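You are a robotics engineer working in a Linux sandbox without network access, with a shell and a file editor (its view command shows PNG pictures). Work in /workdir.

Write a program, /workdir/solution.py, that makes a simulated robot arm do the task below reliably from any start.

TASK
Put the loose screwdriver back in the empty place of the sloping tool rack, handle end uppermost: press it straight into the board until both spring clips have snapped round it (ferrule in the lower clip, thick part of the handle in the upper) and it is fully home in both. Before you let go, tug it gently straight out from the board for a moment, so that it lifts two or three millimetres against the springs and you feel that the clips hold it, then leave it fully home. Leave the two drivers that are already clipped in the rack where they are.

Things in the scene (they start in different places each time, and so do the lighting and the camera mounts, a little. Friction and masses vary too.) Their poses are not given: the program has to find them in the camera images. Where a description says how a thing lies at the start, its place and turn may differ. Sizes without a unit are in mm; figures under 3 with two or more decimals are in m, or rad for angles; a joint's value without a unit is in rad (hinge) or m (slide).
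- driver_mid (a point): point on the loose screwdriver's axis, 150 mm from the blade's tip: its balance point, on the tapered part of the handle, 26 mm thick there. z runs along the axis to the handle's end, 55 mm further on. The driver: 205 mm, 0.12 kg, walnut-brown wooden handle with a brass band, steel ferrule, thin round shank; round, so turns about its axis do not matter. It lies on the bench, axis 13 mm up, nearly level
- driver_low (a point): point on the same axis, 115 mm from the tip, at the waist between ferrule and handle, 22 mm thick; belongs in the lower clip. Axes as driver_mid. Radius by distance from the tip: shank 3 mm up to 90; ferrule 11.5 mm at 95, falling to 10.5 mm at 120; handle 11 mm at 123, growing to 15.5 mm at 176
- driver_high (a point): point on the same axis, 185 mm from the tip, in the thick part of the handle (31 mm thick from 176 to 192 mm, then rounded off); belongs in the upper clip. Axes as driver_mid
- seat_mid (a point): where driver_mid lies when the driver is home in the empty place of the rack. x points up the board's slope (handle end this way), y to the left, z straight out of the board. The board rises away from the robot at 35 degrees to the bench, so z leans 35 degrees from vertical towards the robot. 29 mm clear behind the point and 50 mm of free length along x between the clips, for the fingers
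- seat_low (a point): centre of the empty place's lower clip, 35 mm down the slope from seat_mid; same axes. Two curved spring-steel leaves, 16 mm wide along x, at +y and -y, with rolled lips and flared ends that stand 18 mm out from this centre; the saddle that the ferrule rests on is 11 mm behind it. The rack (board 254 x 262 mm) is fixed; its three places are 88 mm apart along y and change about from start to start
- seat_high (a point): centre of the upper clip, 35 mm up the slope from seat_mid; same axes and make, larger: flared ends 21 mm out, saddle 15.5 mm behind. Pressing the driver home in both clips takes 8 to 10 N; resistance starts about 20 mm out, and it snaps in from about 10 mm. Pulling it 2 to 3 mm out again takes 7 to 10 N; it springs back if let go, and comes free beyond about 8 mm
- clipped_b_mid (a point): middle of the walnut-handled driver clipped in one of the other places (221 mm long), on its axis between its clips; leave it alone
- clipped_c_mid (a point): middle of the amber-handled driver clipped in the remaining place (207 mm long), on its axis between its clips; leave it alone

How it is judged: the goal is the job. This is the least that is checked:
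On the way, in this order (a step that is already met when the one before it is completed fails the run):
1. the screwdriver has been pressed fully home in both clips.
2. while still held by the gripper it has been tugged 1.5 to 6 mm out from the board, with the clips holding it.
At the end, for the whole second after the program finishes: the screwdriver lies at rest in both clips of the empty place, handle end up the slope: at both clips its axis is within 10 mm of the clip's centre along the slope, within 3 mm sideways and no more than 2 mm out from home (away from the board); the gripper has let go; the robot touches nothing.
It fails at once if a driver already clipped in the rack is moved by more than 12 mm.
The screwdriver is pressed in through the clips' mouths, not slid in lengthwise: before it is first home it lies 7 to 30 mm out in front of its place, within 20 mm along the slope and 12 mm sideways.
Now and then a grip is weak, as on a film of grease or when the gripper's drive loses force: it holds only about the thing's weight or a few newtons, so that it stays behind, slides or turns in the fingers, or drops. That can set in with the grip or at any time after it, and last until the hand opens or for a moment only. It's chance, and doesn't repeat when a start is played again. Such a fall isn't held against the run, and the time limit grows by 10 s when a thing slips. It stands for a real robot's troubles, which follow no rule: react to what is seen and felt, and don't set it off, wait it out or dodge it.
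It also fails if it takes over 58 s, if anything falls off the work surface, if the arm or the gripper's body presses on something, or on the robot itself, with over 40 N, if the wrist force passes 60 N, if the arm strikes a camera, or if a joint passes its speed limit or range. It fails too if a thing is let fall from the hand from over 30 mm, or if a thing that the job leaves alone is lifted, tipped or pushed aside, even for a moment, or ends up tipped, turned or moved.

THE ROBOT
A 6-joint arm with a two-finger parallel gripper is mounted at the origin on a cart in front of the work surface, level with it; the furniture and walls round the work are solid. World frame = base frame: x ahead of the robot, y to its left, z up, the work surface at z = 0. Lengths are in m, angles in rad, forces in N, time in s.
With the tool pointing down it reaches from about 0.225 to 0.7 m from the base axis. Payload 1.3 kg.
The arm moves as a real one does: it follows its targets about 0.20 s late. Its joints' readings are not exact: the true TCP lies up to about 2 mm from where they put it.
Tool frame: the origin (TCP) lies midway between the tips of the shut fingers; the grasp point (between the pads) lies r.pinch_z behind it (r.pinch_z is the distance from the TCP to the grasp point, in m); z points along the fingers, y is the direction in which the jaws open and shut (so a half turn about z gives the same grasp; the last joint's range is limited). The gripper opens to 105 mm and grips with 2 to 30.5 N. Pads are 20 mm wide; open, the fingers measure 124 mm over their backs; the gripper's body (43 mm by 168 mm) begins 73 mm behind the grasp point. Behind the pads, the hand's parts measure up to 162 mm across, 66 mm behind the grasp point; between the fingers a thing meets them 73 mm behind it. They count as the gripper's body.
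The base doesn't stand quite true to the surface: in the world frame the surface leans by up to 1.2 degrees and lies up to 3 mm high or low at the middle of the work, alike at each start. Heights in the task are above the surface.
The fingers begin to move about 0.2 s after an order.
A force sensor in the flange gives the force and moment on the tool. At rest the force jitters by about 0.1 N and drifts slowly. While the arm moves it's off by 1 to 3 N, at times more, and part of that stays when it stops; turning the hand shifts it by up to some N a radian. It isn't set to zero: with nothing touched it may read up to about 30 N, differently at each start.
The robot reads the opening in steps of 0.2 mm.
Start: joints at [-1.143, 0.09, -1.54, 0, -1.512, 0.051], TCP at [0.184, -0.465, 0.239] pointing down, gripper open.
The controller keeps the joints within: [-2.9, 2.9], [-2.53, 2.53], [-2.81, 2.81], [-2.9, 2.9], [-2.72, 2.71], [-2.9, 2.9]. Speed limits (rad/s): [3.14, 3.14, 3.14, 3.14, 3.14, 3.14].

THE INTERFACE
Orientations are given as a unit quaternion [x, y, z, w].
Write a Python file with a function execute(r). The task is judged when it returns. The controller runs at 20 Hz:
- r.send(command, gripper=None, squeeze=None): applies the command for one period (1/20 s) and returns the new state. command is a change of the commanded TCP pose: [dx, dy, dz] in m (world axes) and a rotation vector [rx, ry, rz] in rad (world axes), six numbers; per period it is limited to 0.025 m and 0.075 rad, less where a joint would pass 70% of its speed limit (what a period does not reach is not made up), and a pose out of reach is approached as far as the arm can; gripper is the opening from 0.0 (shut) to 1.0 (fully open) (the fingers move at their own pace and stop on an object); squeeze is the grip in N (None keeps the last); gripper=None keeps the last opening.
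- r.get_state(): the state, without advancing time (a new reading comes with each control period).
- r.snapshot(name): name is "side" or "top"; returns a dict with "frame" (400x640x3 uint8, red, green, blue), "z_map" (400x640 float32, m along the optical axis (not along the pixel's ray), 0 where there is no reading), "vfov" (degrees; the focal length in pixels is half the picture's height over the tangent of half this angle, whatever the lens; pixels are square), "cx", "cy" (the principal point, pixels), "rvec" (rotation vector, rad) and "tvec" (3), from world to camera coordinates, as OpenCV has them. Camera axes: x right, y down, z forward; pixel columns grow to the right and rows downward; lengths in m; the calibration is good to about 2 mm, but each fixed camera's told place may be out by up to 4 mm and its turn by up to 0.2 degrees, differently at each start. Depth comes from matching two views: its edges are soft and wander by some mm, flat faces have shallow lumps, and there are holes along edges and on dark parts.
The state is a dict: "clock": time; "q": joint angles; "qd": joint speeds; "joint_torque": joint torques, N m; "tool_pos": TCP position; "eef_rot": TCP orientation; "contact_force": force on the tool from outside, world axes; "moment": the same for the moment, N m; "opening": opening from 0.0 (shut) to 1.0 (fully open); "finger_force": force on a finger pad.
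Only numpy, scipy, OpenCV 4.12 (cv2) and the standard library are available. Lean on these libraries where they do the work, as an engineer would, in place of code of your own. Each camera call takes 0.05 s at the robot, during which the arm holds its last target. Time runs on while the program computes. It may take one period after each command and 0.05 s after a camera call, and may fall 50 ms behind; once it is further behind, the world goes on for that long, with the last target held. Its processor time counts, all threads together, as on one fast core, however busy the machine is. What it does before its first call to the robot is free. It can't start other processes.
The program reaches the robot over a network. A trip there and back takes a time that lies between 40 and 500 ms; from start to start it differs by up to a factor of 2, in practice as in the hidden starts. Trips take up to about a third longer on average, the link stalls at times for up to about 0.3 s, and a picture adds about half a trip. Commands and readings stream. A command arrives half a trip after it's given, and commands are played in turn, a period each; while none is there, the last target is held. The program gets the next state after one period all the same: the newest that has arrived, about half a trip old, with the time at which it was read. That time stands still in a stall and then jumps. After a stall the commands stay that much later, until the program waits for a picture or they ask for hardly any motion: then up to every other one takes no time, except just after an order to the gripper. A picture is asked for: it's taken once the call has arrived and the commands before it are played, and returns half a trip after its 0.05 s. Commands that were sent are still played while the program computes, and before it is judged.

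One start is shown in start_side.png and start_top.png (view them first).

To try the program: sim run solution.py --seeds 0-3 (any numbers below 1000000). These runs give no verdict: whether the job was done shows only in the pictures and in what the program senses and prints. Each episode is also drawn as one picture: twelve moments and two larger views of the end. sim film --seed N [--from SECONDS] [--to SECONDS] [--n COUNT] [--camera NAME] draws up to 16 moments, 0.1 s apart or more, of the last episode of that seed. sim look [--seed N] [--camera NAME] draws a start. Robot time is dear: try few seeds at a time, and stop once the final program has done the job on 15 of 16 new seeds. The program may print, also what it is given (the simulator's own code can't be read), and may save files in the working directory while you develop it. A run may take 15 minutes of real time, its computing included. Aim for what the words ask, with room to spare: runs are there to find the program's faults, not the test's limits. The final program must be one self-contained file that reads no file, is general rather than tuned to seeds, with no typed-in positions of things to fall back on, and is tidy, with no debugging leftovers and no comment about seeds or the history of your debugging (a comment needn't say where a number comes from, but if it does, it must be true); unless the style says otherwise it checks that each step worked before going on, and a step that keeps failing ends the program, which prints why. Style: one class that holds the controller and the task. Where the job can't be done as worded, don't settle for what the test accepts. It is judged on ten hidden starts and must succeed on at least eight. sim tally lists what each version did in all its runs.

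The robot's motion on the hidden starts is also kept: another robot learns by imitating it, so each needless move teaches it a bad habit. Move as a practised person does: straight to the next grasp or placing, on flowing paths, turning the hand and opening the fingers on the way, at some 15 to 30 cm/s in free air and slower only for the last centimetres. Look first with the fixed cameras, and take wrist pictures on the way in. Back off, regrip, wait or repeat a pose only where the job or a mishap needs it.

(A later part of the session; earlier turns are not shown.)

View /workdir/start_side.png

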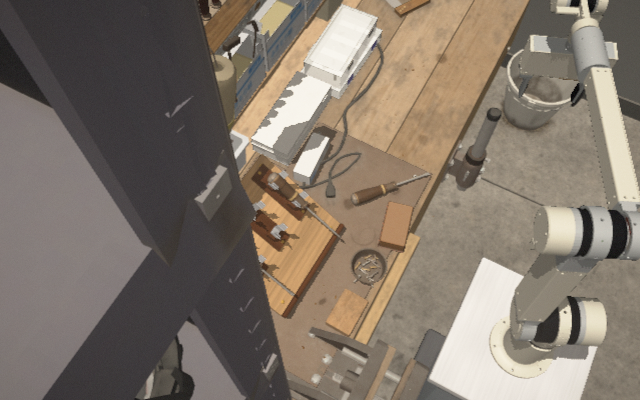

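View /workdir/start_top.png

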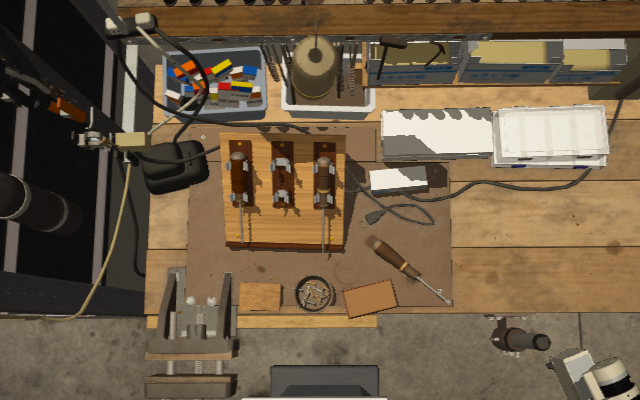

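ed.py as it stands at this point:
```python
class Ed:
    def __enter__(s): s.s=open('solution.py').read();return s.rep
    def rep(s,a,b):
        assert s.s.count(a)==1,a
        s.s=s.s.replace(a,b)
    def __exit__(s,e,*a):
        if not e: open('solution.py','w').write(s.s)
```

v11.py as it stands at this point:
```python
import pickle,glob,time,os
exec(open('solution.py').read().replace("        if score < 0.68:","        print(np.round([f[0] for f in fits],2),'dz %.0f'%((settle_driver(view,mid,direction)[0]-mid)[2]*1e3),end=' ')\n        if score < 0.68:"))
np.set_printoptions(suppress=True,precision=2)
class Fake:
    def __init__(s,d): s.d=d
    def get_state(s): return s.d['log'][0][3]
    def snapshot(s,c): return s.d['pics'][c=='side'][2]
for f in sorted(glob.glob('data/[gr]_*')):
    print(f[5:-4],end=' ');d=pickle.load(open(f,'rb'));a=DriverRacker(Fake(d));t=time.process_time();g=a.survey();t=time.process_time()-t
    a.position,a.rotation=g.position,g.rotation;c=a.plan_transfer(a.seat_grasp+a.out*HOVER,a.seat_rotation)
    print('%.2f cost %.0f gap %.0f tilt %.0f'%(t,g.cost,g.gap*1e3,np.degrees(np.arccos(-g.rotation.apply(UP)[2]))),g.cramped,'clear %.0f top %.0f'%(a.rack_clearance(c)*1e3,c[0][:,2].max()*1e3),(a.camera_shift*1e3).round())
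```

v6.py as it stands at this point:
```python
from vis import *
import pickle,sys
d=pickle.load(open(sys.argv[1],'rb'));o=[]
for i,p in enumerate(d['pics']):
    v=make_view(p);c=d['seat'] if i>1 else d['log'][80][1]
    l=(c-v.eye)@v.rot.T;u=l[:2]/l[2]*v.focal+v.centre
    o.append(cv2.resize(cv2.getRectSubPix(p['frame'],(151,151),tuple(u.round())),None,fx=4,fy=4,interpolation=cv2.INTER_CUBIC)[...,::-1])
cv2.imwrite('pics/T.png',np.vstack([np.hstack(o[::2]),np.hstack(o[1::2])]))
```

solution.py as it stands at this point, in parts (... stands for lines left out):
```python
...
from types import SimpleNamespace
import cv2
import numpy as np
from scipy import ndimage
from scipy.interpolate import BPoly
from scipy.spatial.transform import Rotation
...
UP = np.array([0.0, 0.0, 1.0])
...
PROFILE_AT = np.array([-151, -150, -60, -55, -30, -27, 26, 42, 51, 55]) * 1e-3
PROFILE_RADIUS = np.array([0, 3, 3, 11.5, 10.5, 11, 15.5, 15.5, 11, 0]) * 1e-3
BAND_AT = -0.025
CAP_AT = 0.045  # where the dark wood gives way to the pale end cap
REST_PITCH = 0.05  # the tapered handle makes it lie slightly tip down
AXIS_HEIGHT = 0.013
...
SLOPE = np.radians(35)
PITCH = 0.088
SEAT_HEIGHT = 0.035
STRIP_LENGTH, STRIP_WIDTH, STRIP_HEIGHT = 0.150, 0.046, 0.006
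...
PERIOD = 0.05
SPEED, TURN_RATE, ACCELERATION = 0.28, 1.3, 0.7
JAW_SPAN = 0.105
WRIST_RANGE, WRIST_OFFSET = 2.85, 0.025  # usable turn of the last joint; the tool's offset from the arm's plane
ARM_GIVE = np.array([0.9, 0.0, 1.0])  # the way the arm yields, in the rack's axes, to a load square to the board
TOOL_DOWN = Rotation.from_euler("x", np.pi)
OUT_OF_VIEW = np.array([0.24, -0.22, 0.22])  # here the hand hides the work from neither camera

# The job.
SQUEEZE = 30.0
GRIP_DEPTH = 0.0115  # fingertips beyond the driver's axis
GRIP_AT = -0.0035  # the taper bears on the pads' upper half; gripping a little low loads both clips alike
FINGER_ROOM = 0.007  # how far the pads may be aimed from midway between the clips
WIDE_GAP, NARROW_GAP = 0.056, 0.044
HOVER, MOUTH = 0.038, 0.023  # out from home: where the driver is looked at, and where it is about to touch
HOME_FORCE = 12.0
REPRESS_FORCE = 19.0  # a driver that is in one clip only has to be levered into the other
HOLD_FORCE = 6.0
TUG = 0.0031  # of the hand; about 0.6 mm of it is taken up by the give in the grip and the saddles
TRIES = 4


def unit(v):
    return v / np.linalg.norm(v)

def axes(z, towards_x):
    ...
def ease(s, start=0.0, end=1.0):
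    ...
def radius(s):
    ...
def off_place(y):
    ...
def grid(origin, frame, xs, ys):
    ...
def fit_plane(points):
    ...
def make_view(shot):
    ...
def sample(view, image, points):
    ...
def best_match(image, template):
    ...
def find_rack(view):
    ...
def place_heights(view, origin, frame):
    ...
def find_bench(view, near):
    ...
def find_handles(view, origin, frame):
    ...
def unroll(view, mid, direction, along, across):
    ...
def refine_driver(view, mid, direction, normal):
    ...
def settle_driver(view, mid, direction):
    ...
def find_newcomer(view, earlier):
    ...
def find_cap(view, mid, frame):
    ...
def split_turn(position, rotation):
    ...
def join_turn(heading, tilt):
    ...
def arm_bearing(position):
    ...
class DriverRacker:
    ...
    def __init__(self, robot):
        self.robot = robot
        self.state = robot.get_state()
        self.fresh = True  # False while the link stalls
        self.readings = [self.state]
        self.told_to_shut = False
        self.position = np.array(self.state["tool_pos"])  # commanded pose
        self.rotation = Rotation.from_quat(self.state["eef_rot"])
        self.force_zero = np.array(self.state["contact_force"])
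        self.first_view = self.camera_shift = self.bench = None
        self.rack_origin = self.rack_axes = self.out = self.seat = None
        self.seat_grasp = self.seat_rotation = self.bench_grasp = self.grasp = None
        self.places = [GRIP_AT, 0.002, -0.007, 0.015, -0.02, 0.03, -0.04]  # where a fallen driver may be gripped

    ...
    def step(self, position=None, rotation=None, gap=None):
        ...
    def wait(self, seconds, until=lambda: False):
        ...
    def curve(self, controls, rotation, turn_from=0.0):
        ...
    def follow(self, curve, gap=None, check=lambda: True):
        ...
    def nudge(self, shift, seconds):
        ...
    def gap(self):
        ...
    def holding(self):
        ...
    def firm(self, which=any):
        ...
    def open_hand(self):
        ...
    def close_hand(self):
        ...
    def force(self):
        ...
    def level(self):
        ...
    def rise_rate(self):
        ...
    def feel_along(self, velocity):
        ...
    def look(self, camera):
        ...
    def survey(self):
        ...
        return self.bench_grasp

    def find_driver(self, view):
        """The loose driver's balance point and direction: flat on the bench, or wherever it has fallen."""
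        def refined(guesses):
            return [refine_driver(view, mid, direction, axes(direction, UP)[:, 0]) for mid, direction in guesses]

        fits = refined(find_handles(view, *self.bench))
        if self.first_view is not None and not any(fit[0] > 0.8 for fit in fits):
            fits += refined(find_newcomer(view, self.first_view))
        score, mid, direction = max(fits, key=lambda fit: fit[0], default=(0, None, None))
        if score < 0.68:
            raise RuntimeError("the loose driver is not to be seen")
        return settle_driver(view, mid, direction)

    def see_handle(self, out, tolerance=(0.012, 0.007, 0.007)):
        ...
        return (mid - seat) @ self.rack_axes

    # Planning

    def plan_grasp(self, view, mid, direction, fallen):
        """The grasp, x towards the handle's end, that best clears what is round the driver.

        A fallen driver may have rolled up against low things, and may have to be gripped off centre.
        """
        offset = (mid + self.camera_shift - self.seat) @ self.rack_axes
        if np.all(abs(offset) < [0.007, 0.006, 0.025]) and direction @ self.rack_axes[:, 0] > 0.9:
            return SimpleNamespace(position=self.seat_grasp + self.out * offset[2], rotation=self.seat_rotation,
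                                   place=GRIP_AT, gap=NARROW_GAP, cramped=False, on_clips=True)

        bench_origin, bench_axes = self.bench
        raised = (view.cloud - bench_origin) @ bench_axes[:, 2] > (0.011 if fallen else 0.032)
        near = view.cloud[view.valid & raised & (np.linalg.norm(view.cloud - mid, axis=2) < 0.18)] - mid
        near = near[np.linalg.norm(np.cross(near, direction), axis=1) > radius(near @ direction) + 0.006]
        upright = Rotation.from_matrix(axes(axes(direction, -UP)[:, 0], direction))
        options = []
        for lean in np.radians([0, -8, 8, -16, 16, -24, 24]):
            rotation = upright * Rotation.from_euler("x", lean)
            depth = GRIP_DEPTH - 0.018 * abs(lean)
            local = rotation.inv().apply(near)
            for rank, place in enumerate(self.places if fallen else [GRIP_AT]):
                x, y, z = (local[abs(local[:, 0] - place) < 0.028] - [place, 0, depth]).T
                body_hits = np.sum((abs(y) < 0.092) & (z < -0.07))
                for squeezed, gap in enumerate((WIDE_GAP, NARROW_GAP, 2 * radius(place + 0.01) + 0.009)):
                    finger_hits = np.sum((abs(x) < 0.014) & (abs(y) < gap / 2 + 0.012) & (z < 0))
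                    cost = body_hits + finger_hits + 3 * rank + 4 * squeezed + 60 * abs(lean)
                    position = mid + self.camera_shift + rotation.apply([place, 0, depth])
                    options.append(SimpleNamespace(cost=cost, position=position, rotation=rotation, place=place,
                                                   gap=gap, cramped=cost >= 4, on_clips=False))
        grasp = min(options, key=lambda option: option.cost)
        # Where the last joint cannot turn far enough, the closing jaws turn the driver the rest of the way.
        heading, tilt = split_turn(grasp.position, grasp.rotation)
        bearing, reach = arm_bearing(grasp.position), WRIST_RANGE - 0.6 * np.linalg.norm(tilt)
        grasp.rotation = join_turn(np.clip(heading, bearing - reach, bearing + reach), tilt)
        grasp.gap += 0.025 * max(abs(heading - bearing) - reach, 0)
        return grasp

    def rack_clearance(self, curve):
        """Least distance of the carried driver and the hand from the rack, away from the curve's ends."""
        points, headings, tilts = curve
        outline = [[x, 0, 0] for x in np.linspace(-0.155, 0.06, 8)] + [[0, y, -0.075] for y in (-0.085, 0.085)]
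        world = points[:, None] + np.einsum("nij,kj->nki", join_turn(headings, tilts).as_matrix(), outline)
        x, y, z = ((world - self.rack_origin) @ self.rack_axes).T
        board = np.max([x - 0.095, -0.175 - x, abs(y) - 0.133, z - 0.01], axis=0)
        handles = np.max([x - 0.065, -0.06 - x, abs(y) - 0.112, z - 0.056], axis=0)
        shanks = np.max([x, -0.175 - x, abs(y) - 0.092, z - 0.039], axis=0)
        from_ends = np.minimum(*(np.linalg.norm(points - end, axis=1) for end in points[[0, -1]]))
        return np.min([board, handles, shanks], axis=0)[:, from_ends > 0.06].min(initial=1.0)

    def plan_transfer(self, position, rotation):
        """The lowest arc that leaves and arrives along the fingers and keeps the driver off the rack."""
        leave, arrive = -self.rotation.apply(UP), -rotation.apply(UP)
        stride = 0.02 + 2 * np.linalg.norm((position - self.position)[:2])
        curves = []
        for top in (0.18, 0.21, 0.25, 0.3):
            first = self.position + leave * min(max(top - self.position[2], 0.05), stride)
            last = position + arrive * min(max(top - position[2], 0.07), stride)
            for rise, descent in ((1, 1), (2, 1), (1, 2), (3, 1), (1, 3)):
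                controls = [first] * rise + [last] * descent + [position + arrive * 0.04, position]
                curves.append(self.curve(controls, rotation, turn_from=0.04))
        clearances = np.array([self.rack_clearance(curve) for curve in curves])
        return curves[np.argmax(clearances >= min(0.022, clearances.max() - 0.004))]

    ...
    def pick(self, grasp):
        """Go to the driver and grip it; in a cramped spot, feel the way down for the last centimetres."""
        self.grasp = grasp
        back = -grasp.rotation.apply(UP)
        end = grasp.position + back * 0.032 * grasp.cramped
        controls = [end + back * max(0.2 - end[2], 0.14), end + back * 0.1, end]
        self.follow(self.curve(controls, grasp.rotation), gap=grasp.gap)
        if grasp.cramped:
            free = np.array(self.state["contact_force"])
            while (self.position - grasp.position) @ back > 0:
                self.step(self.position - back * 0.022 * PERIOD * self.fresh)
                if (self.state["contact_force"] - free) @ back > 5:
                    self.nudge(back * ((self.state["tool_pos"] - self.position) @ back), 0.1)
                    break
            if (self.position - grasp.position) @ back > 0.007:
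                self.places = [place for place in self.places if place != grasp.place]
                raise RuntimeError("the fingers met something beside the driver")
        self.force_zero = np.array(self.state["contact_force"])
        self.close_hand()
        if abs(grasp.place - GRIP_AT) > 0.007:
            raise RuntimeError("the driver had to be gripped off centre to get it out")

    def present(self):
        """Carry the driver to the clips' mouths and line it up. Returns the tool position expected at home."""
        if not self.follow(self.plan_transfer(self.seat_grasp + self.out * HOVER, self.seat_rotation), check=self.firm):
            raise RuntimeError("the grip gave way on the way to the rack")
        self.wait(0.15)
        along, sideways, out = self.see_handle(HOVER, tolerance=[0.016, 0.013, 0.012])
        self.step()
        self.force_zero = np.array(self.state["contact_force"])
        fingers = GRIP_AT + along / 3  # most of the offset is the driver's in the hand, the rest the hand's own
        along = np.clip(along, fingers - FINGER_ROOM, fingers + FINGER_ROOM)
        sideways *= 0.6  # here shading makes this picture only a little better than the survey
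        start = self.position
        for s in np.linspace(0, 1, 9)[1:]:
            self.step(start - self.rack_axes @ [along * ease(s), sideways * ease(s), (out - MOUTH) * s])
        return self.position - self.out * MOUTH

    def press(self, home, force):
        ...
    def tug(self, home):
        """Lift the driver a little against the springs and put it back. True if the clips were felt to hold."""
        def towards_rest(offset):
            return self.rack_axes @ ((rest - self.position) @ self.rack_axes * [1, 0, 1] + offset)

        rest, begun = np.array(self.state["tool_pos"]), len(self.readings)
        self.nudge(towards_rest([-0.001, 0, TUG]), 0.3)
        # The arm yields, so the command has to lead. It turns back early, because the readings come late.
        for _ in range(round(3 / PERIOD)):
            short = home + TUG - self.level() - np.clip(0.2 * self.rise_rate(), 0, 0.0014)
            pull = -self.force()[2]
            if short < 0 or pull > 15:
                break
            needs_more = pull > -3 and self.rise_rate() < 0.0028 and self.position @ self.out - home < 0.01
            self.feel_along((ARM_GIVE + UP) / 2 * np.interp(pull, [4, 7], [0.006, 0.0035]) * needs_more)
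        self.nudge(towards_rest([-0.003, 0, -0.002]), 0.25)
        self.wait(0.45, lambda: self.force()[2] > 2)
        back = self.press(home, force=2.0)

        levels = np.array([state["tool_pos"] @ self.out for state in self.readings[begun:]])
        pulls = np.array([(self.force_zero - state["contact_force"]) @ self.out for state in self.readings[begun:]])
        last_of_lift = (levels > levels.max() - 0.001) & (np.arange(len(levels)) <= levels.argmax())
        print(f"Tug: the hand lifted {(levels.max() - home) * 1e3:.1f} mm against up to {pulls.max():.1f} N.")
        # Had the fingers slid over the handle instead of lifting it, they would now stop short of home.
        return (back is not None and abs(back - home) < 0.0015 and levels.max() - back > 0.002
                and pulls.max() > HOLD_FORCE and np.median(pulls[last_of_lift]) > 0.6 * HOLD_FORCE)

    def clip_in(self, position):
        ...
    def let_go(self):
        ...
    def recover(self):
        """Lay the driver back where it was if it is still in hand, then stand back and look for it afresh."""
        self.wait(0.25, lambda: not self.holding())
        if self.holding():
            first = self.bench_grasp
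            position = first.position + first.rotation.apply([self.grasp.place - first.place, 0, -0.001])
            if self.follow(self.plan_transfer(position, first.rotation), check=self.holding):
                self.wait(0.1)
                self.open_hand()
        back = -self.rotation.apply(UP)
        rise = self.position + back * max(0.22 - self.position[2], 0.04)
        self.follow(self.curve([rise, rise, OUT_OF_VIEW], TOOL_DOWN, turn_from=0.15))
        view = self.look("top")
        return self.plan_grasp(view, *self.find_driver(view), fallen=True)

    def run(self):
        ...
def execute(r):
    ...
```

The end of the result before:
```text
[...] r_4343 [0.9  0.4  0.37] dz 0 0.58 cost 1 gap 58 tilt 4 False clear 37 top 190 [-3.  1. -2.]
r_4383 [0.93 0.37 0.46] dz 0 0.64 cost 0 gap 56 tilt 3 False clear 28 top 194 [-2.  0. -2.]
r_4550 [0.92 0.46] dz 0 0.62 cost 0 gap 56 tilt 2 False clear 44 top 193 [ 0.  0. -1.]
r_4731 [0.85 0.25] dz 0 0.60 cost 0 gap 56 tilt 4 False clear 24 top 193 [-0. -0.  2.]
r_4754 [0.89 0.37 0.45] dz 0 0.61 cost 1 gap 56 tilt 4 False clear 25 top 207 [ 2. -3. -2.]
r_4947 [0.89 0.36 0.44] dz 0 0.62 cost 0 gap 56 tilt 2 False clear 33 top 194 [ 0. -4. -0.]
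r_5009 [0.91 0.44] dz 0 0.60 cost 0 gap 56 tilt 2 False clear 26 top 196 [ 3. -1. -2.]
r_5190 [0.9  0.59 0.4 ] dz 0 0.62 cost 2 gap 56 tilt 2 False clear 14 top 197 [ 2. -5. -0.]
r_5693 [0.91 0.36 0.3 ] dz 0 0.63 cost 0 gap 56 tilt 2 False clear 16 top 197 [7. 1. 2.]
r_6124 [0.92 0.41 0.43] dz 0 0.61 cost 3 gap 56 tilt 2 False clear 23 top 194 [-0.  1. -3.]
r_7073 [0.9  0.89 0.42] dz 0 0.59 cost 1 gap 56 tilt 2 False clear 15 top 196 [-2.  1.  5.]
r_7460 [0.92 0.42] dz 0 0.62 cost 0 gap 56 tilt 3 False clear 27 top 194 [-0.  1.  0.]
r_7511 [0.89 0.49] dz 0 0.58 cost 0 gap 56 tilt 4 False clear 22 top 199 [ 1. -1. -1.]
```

```bash
cd /workdir; python3 - <<'E'
from ed import Ed
with Ed() as rep:
    rep("""        fits = refined(find_handles(view, *self.bench))
        if self.first_view is not None and not any(fit[0] > 0.8 for fit in fits):
            fits += refined(find_newcomer(view, self.first_view))
""","""        fits = []
        for guess in find_handles(view, *self.bench):
            fits.append(refined(*guess))
            if fits[-1][0] > 0.78:
                return settle_driver(view, *fits[-1][1:])
        if self.first_view is not None:
            fits += [refined(*guess) for guess in find_newcomer(view, self.first_view)]
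""")
    rep("""        def refined(guesses):
            return [refine_driver(view, mid, direction, axes(direction, UP)[:, 0]) for mid, direction in guesses]
""","""        def refined(point, axis):
            return refine_driver(view, point, axis, axes(axis, UP)[:, 0])
""")
    rep("        A fallen driver may have rolled up against low things, and may have to be gripped off centre.\n","        Low things count only for a fallen driver, which may have rolled up against them.\n")
    rep("else 0.032)","else 0.036)")
    rep("            depth = GRIP_DEPTH - 0.018 * abs(lean)\n","")
    rep("""            for rank, place in enumerate(self.places if fallen else [GRIP_AT]):
                x, y, z = (local[abs(local[:, 0] - place) < 0.028] - [place, 0, depth]).T
                body_hits = np.sum((abs(y) < 0.092) & (z < -0.07))
""","""            for place in self.places:
                x, y, z = (local[abs(local[:, 0] - place) < 0.028] - [place, 0, 0]).T
                bother = 60 * abs(lean) + 5 * (place != GRIP_AT) + 12 * (abs(place - GRIP_AT) > FINGER_ROOM)
""")
    rep("""                    finger_hits = np.sum((abs(x) < 0.014) & (abs(y) < gap / 2 + 0.012) & (z < 0))
                    cost = body_hits + finger_hits + 3 * rank + 4 * squeezed + 60 * abs(lean)
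""","""                    depth = min(GRIP_DEPTH, (AXIS_HEIGHT + 0.001 - (gap / 2 + 0.004) * np.sin(abs(lean))) / np.cos(lean))
                    if depth < 0.005:
                        continue
                    body_hits = np.sum((abs(y) < 0.092) & (z < depth - 0.07))
                    finger_hits = np.sum((abs(x) < 0.014) & (abs(y) < gap / 2 + 0.012) & (z < depth))
                    cost = 2 * body_hits + finger_hits + bother + 4 * squeezed
""")
    rep("if abs(grasp.place - GRIP_AT) > 0.007:","if abs(grasp.place - GRIP_AT) > FINGER_ROOM:")
    rep("0.03, -0.04]  # where a fallen driver may be gripped","0.03, -0.042]  # where along it the driver may be gripped")
    rep('''from the rack, away from the curve's ends."""''','''from the rack, with allowance near the curve's ends."""''')
    rep("""        return np.min([board, handles, shanks], axis=0)[:, from_ends > 0.06].min(initial=1.0)
""","""        distances = np.min([board, handles, shanks], axis=(0, 1)) + 0.4 * np.maximum(0.06 - from_ends, 0)
        before_seat = np.linalg.norm(np.cross(points - self.seat_grasp, self.out), axis=1) < 0.015
        return distances[~before_seat].min(initial=1.0)
""")
    rep("""            for rise, descent in ((1, 1), (2, 1), (1, 2), (3, 1), (1, 3)):
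                controls = [first] * rise + [last] * descent + [position + arrive * 0.04, position]
                curves.append(self.curve(controls, rotation, turn_from=0.04))
""","""            drawn = first + self.rotation.apply([0.05, 0, 0])  # draws the tip away from whatever it lies close to
            for bends, turn_from in (([first, last], 0.04), ([first, first, last], 0.04), ([first, last, last], 0.04),
                                     ([drawn, drawn, last], 0.04), ([drawn, drawn, drawn, last], 0.15)):
                curves.append(self.curve([*bends, position + arrive * 0.04, position], rotation, turn_from))
""")
E
sed -i "s/'%.2f cost %.0f gap/'%.2f place %.0f cost %.0f gap/; s/(t,g.cost,/(t,g.place*1e3,g.cost,/" v11.py; OMP_NUM_THREADS=1 python3 v11.py | awk '$6>3 || $13<22 || $15>215 || /7073|5190|60582/'; awk 'length>120{print FILENAME": "FNR}' solution.py
```

```text
g_36397 0.58 place -4 cost 0 gap 56 tilt 3 False clear 14 top 238 [-0. -1.  1.]
g_59797 0.63 place -20 cost 34 gap 56 tilt 16 True clear 24 top 193 [ 3. -1.  6.]
g_60582 0.61 place -4 cost 0 gap 56 tilt 2 False clear 47 top 194 [0. 0. 0.]
g_60867 0.63 place -4 cost 0 gap 56 tilt 3 False clear 27 top 264 [-5.  2.  4.]
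g_64975 0.60 place -4 cost 0 gap 56 tilt 3 False clear 24 top 238 [-2.  1.  5.]
g_83018 0.64 place -4 cost 0 gap 56 tilt 3 False clear 16 top 206 [-0.  3. -4.]
g_83422 0.61 place -4 cost 0 gap 56 tilt 2 False clear 16 top 196 [1. 1. 4.]
r_5190 0.59 place -4 cost 0 gap 56 tilt 2 False clear 30 top 197 [ 2. -5. -0.]
r_7073 0.51 place -4 cost 0 gap 56 tilt 2 False clear 35 top 197 [-2.  1.  5.]
r_7511 0.53 place -4 cost 0 gap 56 tilt 4 False clear 28 top 227 [ 1. -1. -1.]
solution.py: 500
```

```bash
cd /workdir; python3 - <<'E'
from ed import Ed
with Ed() as rep:
    rep("""                    depth = min(GRIP_DEPTH, (AXIS_HEIGHT + 0.001 - (gap / 2 + 0.004) * np.sin(abs(lean))) / np.cos(lean))
""","""                    dip = (gap / 2 + 0.004) * np.sin(abs(lean))  # of the lower finger, towards the bench
                    depth = min(GRIP_DEPTH, (AXIS_HEIGHT + 0.001 - dip) / np.cos(lean))
""")
    rep("GRIP_AT = -0.0035 ","GRIP_AT = -0.002 ")
    rep("TRIES = 4\n","PRESS_DRIFT = 0.002  # how far the yielding arm carries the driver up the slope\nTRIES = 4\n")
    rep("np.clip(along, fingers","np.clip(along + PRESS_DRIFT, fingers")
    rep("[GRIP_AT, 0.002,","[GRIP_AT, 0.003,")
    rep("TUG = 0.0031","TUG = 0.0033")
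E
cat solution.py dev.part > dev.py; for s in 103 201 203-204 208 211 223 229; do sim run dev.py --seeds $s | grep -v -e "^. run"; done
```

```text
seed 103: ran (16.68 s, 0.46 s of it while the program computed)
  peaks (forces smoothed over 0.04 s; joint_speed as a share of its limit): {'wrist_N': 14.84, 'joint_speed': 0.19}
  printed:
    pick t=3.9 gap 26.3 q6 -0.10 tilt 2 F [0.2 0.2 1.5] at [ 443.7 -395.1  -18.5] grasp -2 56 False False
      seen present [ 3.0  6.6 32.6]
    press t=10.7 True end [-3.3 -5.9  4.7] F [-4.6 -4.1 12.2] snap 11.4 maxFy 5.1 gap 26.1
    Tug: the hand lifted 4.2 mm against up to 9.9 N.
    tug t=13.5 True lift 4.18 pull 9.9 push 14.6 back 0.43 [-0.1 -0.8  2.1]
      seen let_go [ 4.0  1.0 -2.2]
    Let go: the driver is seen in its place, +4.0 mm along the slope.
    The driver is home in both clips, and they held when it was tugged.
    data/r_6058.pkl
seed 103 drawn, picture: /workdir/pics/film_93_103.png
seed 201: ran (16.25 s, 0.41 s of it while the program computed)
  peaks (forces smoothed over 0.04 s; joint_speed as a share of its limit): {'wrist_N': 16.8, 'joint_speed': 0.35}
  printed:
    pick t=4.4 gap 26.3 q6 1.74 tilt 2 F [ 0.9 -0.1  0.5] at [ 543.3 -217.2   -4.8] grasp -2 56 False False
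      seen present [ 4.5 -0.5 37.5]
    press t=10.5 True end [-7.9 -1.4  3.4] F [-4.4 -5.2 12.2] snap 10.3 maxFy 5.2 gap 26.3
    Tug: the hand lifted 4.1 mm against up to 11.7 N.
    tug t=13.2 True lift 4.09 pull 11.7 push 15.2 back 0.23 [-0.3 -6.2  3.4]
      seen let_go [-1.0 -0.5  0.4]
    Let go: the driver is seen in its place, -1.0 mm along the slope.
    The driver is home in both clips, and they held when it was tugged.
    data/r_8342.pkl
seed 201 drawn, picture: /workdir/pics/film_94_201.png
seed 203: ran (14.26 s, 0.46 s of it while the program computed)
  peaks (forces smoothed over 0.04 s; joint_speed as a share of its limit): {'wrist_N': 16.98, 'joint_speed': 0.25}
  printed:
    pick t=4.1 gap 27.0 q6 -0.26 tilt 3 F [-0.4 -0.1  0.2] at [ 500.4 -301.5   -3.9] grasp -2 56 False False
      seen present [-2.5 -5.0 38.5]
    press t=9.6 True end [ 2.2  2.9 -0.5] F [-3.0  2.2 12.5] snap 7.4 maxFy 2.7 gap 27.0
    Tug: the hand lifted 2.7 mm against up to 10.9 N.
    tug t=11.3 True lift 2.66 pull 10.9 push 17.1 back 0.49 [0.8 1.6 2.5]
      seen let_go [ 4.0  0.5 -1.4]
    Let go: the driver is seen in its place, +4.0 mm along the slope.
    The driver is home in both clips, and they held when it was tugged.
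    data/r_6345.pkl
seed 204: ran (17.37 s, 0.45 s of it while the program computed)
  peaks (forces smoothed over 0.04 s; joint_speed as a share of its limit): {'wrist_N': 13.02, 'joint_speed': 0.51}
  printed:
    pick t=5.6 gap 26.5 q6 -1.64 tilt 3 F [-0.2  0.4  0.2] at [ 614.0 -118.9   -3.3] grasp -2 56 False False
      seen present [ 2.0 -2.1 40.5]
    press t=11.7 True end [-3.6  1.1 -0.4] F [-3.4 -1.6 12.0] snap 7.9 maxFy 2.1 gap 26.5
    Tug: the hand lifted 3.4 mm against up to 10.6 N.
    tug t=14.4 True lift 3.43 pull 10.6 push 13.5 back 0.20 [-0.1 -0.3  2.3]
      seen let_go [ 1.0 -0.5  0.6]
    Let go: the driver is seen in its place, +1.0 mm along the slope.
    The driver is home in both clips, and they held when it was tugged.
    data/r_6087.pkl
seed 203 drawn, picture: /workdir/pics/film_96_203.png
seed 204 drawn, picture: /workdir/pics/film_96_204.png
seed 208: ran (24.77 s, 0.81 s of it while the program computed)
  peaks (forces smoothed over 0.04 s; joint_speed as a share of its limit): {'wrist_N': 18.76, 'joint_speed': 0.35}
  printed:
    Setback: the driver had to be gripped off centre to get it out.
    pick t=15.3 gap 26.5 q6 -0.59 tilt 16 F [-0.2 -0.5  2.2] at [ 587.2 -109.9    2.5] grasp -7 56 True False
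      seen present [ 5.5 -3.5 35.5]
    press t=19.3 True end [-8.1  2.1  7.5] F [-3.8  3.5 14.1] snap 8.9 maxFy 3.5 gap 26.5
    Tug: the hand lifted 3.6 mm against up to 10.3 N.
    tug t=21.9 True lift 3.57 pull 10.3 push 19.2 back 0.35 [0.9 1.7 2.3]
      seen let_go [-2.5  0.5 -1.0]
    Let go: the driver is seen in its place, -2.5 mm along the slope.
    The driver is home in both clips, and they held when it was tugged.
    data/r_5980.pkl
seed 208 drawn, picture: /workdir/pics/film_97_208.png
seed 211: ran (16.79 s, 0.42 s of it while the program computed)
  peaks (forces smoothed over 0.04 s; joint_speed as a share of its limit): {'wrist_N': 14.04, 'joint_speed': 0.42}
  printed:
    pick t=4.7 gap 27.0 q6 2.58 tilt 3 F [-0.2  0.4  0.6] at [ 498.7 -139.8   -3.9] grasp -2 56 False False
      seen present [-3.5 -3.5 40.6]
    press t=11.3 True end [-0.4  1.2 -0.4] F [-3.5 -2.2 12.0] snap 11.0 maxFy 2.4 gap 26.8
    Tug: the hand lifted 4.1 mm against up to 10.1 N.
    tug t=13.9 True lift 4.14 pull 10.1 push 14.2 back 0.19 [ 1.4 -3.6  2.9]
      seen let_go [-1.0 -1.0  2.2]
    Let go: the driver is seen in its place, -1.0 mm along the slope.
    The driver is home in both clips, and they held when it was tugged.
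    data/r_6498.pkl
seed 211 drawn, picture: /workdir/pics/film_98_211.png
seed 223: ran (18.12 s, 0.54 s of it while the program computed)
  peaks (forces smoothed over 0.04 s; joint_speed as a share of its limit): {'wrist_N': 17.13, 'joint_speed': 0.39}
  printed:
    pick t=5.0 gap 26.1 q6 2.32 tilt 3 F [-0.6  0.7  0.8] at [ 546.1 -134.4   -1.1] grasp -2 56 False False
      seen present [ 5.5 -1.0 39.9]
    press t=11.5 True end [-8.2 -1.9  1.1] F [-2.7 -8.0 12.2] snap 7.9 maxFy 8.0 gap 26.1
    Tug: the hand lifted 5.4 mm against up to 10.2 N.
    tug t=14.8 True lift 5.44 pull 10.2 push 15.0 back 0.14 [-0.8 -7.3  2.8]
      seen let_go [ 0.5 -0.5 -2.3]
    Let go: the driver is seen in its place, +0.5 mm along the slope.
    The driver is home in both clips, and they held when it was tugged.
    data/r_3640.pkl
seed 223 drawn, picture: /workdir/pics/film_99_223.png
seed 229: ran (16.46 s, 0.43 s of it while the program computed)
  peaks (forces smoothed over 0.04 s; joint_speed as a share of its limit): {'wrist_N': 14.38, 'joint_speed': 0.46}
  printed:
    pick t=5.6 gap 26.5 q6 -2.83 tilt 4 F [-0.3 -0.8  1.4] at [ 479.9 -237.6   -3.6] grasp -2 57 False False
      seen present [ 0.5 -3.0 41.5]
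    press t=10.9 True end [-5.4  1.7 -0.0] F [-5.4  1.9 12.4] snap 7.8 maxFy 2.8 gap 26.3
    Tug: the hand lifted 3.6 mm against up to 11.4 N.
    tug t=13.6 True lift 3.63 pull 11.4 push 14.5 back 0.11 [-0.1  1.6  3.2]
      seen let_go [-3.5 -1.0 -0.8]
    Let go: the driver is seen in its place, -3.5 mm along the slope.
    The driver is home in both clips, and they held when it was tugged.
    data/r_3530.pkl
seed 229 drawn, picture: /workdir/pics/film_100_229.png
```

```bash
cd /workdir; cat > tg.py <<'E'
import pickle,sys,numpy as np,cv2
ims=[]
for k in sys.argv[1:]:
    d=pickle.load(open(f'data/r_{k}.pkl','rb'));F=d['F'];L=[l for l in d['log'] if l[0]=='tug'][-90:];h=L[0][3]['tool_pos']
    im=np.full((420,440,3),255,np.uint8);im[:,0]=0
    for v in range(-4,13): im[300-v*24]=235 if v not in(0,3) else 170
    c=np.array([(l[1]-h)@F for l in L])*1e3;m=np.array([(l[3]['tool_pos']-h)@F for l in L])*1e3;f=np.array([(l[3]['contact_force']-l[4])@F for l in L])
    for y,col in((c[:,2],(255,0,0)),(m[:,2],(0,150,0)),(-f[:,2],(0,0,255)),(m[:,0],(0,180,220)),(f[:,1]/2,(200,0,200))): cv2.polylines(im,[np.int32(np.c_[np.arange(len(y))*6,300-y*24])],False,col,1,16)
    cv2.putText(im,k,(5,20),0,.6,(0,0,0));ims.append(im)
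cv2.imwrite('pics/T.png',np.vstack([np.hstack(ims[i:i+4]) for i in range(0,len(ims),4)]))
E
python3 tg.py 6058 8342 6345 6087 5980 6498 3640 3530
```

View /workdir/pics/T.png

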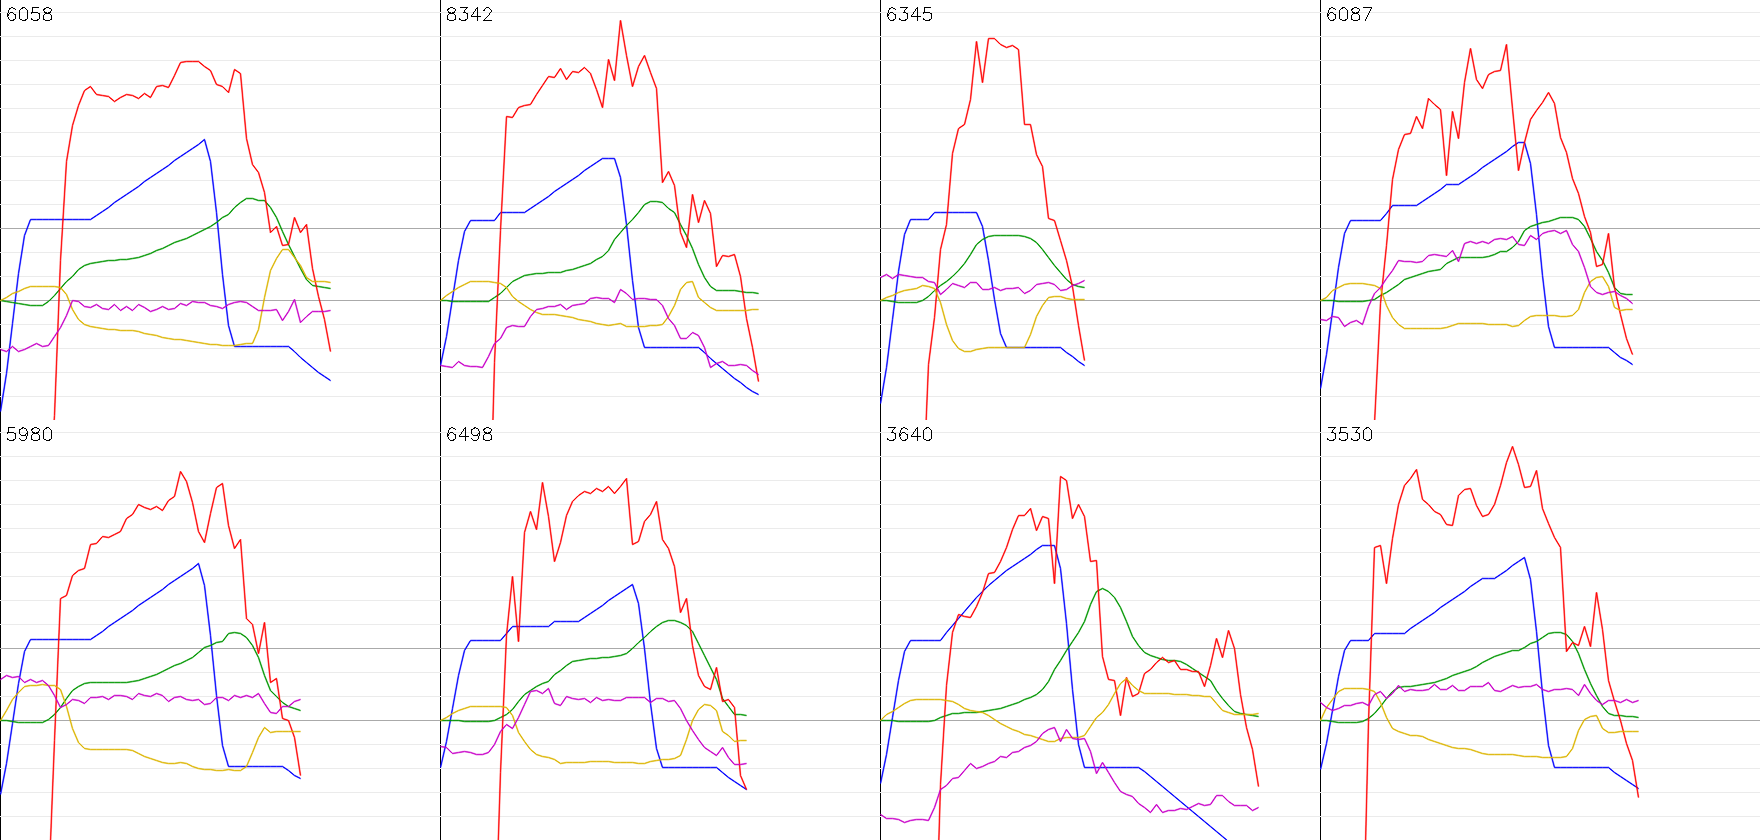

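```bash
cd /workdir; python3 - <<'E'
from ed import Ed
with Ed() as rep:
    rep("""        for _ in range(round(3 / PERIOD)):
            short = home + TUG - self.level() - np.clip(0.2 * self.rise_rate(), 0, 0.0014)
            pull = -self.force()[2]
            if short < 0 or pull > 15:
                break
            needs_more = pull > -3 and self.rise_rate() < 0.0028 and self.position @ self.out - home < 0.01
            self.feel_along((ARM_GIVE + UP) / 2 * np.interp(pull, [4, 7], [0.006, 0.0035]) * needs_more)
""","""        leads = []
        for _ in range(round(3 / PERIOD)):
            leads.append(self.position @ self.out - home)
            to_come = np.clip(0.2 * self.rise_rate() + 0.5 * np.ptp(leads[-9:]), 0, 0.0016)
            pull = -self.force()[2]
            if self.level() - home + to_come > TUG or pull > 15:
                break
            needs_more = pull > -3 and self.rise_rate() < 0.0028 and leads[-1] < 0.01
            self.feel_along((ARM_GIVE + UP) / 2 * np.interp(pull, [4, 7], [0.005, 0.003]) * needs_more)
""")
    rep("    def rack_clearance(",'''    def plan_set_down(self):
        """Tool pose that lays the held driver down: where it lay, or if that was cramped at the nearest open spot."""
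        first, (origin, frame) = self.bench_grasp, self.bench
        if not first.cramped:
            return first.position + first.rotation.apply([self.grasp.place - first.place, 0, -0.001]), first.rotation
        rotation = Rotation.from_matrix(axes(-frame[:, 2], first.rotation.apply([1, 0, 0])))
        view, span = self.first_view, np.arange(-60, 61) * 0.005
        foot = first.position - frame[:, 2] * ((first.position - origin) @ frame[:, 2])
        cells = grid(foot, rotation.as_matrix(), span, span)
        uneven = abs(sample(view, cv2.medianBlur(np.float32((view.cloud - origin) @ frame[:, 2]), 5), cells))
        x, y = np.mgrid[-32:33, -32:33] * 0.005
        under_driver = (abs(y) < 0.015) & (x < 0.065) | (abs(y) < 0.045) & (abs(x) < 0.025)
        under_hand = (abs(y) < 0.1) & (abs(x) < 0.04)
        excess = np.maximum(cv2.dilate(uneven, np.uint8(under_driver)) - 0.01,
                            cv2.dilate(uneven, np.uint8(under_hand)) - 0.05)
        cost = 100 * np.maximum(excess, 0) + np.linalg.norm(cells - foot, axis=2)
        spot = cells.reshape(-1, 3)[cost.argmin()]
        return spot + rotation.apply([self.grasp.place, 0, -0.008]), rotation

    def rack_clearance(''')
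    rep("""            first = self.bench_grasp
            position = first.position + first.rotation.apply([self.grasp.place - first.place, 0, -0.001])
            if self.follow(self.plan_transfer(position, first.rotation), check=self.holding):
                self.wait(0.1)
                self.open_hand()
""","""            self.wait(0.1)
            self.open_hand()
""")
    rep("        if self.holding():\n","        if self.holding() and self.follow(self.plan_transfer(*self.plan_set_down()), check=self.holding):\n")
    rep("Lay the driver back where it was if","Lay the driver on the bench if")
E
cat solution.py dev.part inj.part > inj.py; cat >> inj.py <<'E'
PLAN={'5980':('none',0,0,''),'3640':('none',0,0,''),'3530':('present',-40,6,'drop')}
E
for s in 208 223 229; do sim run inj.py --seeds $s | grep -v -e "^. run"; done
```

```text
seed 208: ran (23.76 s, 0.57 s of it while the program computed)
  peaks (forces smoothed over 0.04 s; joint_speed as a share of its limit): {'wrist_N': 18.09, 'joint_speed': 0.29}
  printed:
    Setback: the driver had to be gripped off centre to get it out.
    pick t=14.2 gap 27.5 q6 -0.52 tilt 3 F [0.3 0.2 0.1] at [ 524.3 -193.4   -3.6] grasp -2 56 False False
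      seen present [-1.0 -3.5 38.1]
    press t=18.5 True end [-3.3  2.1  3.1] F [-5.0  4.2 14.3] snap 8.6 maxFy 4.4 gap 27.2
    Tug: the hand lifted 2.9 mm against up to 10.0 N.
    tug t=20.9 True lift 2.87 pull 10.0 push 18.1 back 0.19 [-1.2  3.7  7.3]
      seen let_go [-2.5  1.0 -1.3]
    Let go: the driver is seen in its place, -2.5 mm along the slope.
    The driver is home in both clips, and they held when it was tugged.
    data/r_5980.pkl
seed 208 drawn, picture: /workdir/pics/film_101_208.png
seed 223: ran (17.77 s, 0.4 s of it while the program computed)
  peaks (forces smoothed over 0.04 s; joint_speed as a share of its limit): {'wrist_N': 18.97, 'joint_speed': 0.39}
  printed:
    pick t=4.8 gap 26.1 q6 2.32 tilt 3 F [0.6 0.0 0.2] at [ 546.1 -134.4   -1.1] grasp -2 56 False False
      seen present [ 6.0 -1.0 40.8]
    press t=11.1 True end [-9.2 -2.0  1.1] F [-3.6 -8.3 13.1] snap 10.2 maxFy 8.3 gap 26.1
    Tug: the hand lifted 3.6 mm against up to 10.2 N.
    tug t=14.5 True lift 3.62 pull 10.2 push 17.2 back 0.16 [-1.8 -8.0  2.9]
      seen let_go [-0.5 -0.5 -3.0]
    Let go: the driver is seen in its place, -0.5 mm along the slope.
    The driver is home in both clips, and they held when it was tugged.
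    data/r_3640.pkl
seed 223 drawn, picture: /workdir/pics/film_102_223.png
seed 229: stopped at 9.62 s: the program stopped with an error, or used up its computing time (9.62 s, 0.43 s of it while the program computed)
  peaks (forces smoothed over 0.04 s; joint_speed as a share of its limit): {'wrist_N': 2.33, 'joint_speed': 0.46}
  printed:
    Traceback (most recent call last):
      File "/workdir/inj.py", line 761, in execute
        def execute(r): _ex(Weak(r))
                        ~~~^^^^^^^^^
      File "/workdir/inj.py", line 736, in execute
        try: d.run()
             ~~~~~^^
      File "/workdir/inj.py", line 696, in run
        self.clip_in(self.seat_grasp if self.grasp.on_clips else self.present())
        ~~~~~~~~~~~~^^^^^^^^^^^^^^^^^^^^^^^^^^^^^^^^^^^^^^^^^^^^^^^^^^^^^^^^^^^^
      File "/workdir/inj.py", line 661, in clip_in
        home = self.press(position @ self.out, REPRESS_FORCE if regrips or self.grasp.on_clips else HOME_FORCE)
      File "/workdir/inj.py", line 726, in f
        F=np.array([(l[3]['contact_force']-l[4])@s.rack_axes for l in L]);Z=np.array([(l[3]['tool_pos']-s.seat)@s.rack_axes for l in L])*1e3+[0,0,GRIP_DEPTH*1e3]
                                                                            ~~~~~~~~~~~~~~~~~~~~~~~~~~~~~~~~~~~~~~~~~~~~~~~~~~~~~~~~~~~~~~~~^~~~~~~~~~~~~~~~~~~~~
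    ValueError: operands could not be broadcast together with shapes (0,) (3,) 
    pick t=5.6 gap 26.5 q6 -2.83 tilt 4 F [-0.3 -0.8  1.4] at [ 479.9 -237.6   -3.6] grasp -2 57 False False
    INJECT present -40 6 drop [556.5 -56.1 184.9]
      seen present [-2.0 -3.0 36.6]
    data/r_3530.pkl
seed 229 drawn, picture: /workdir/pics/film_103_229.png
```

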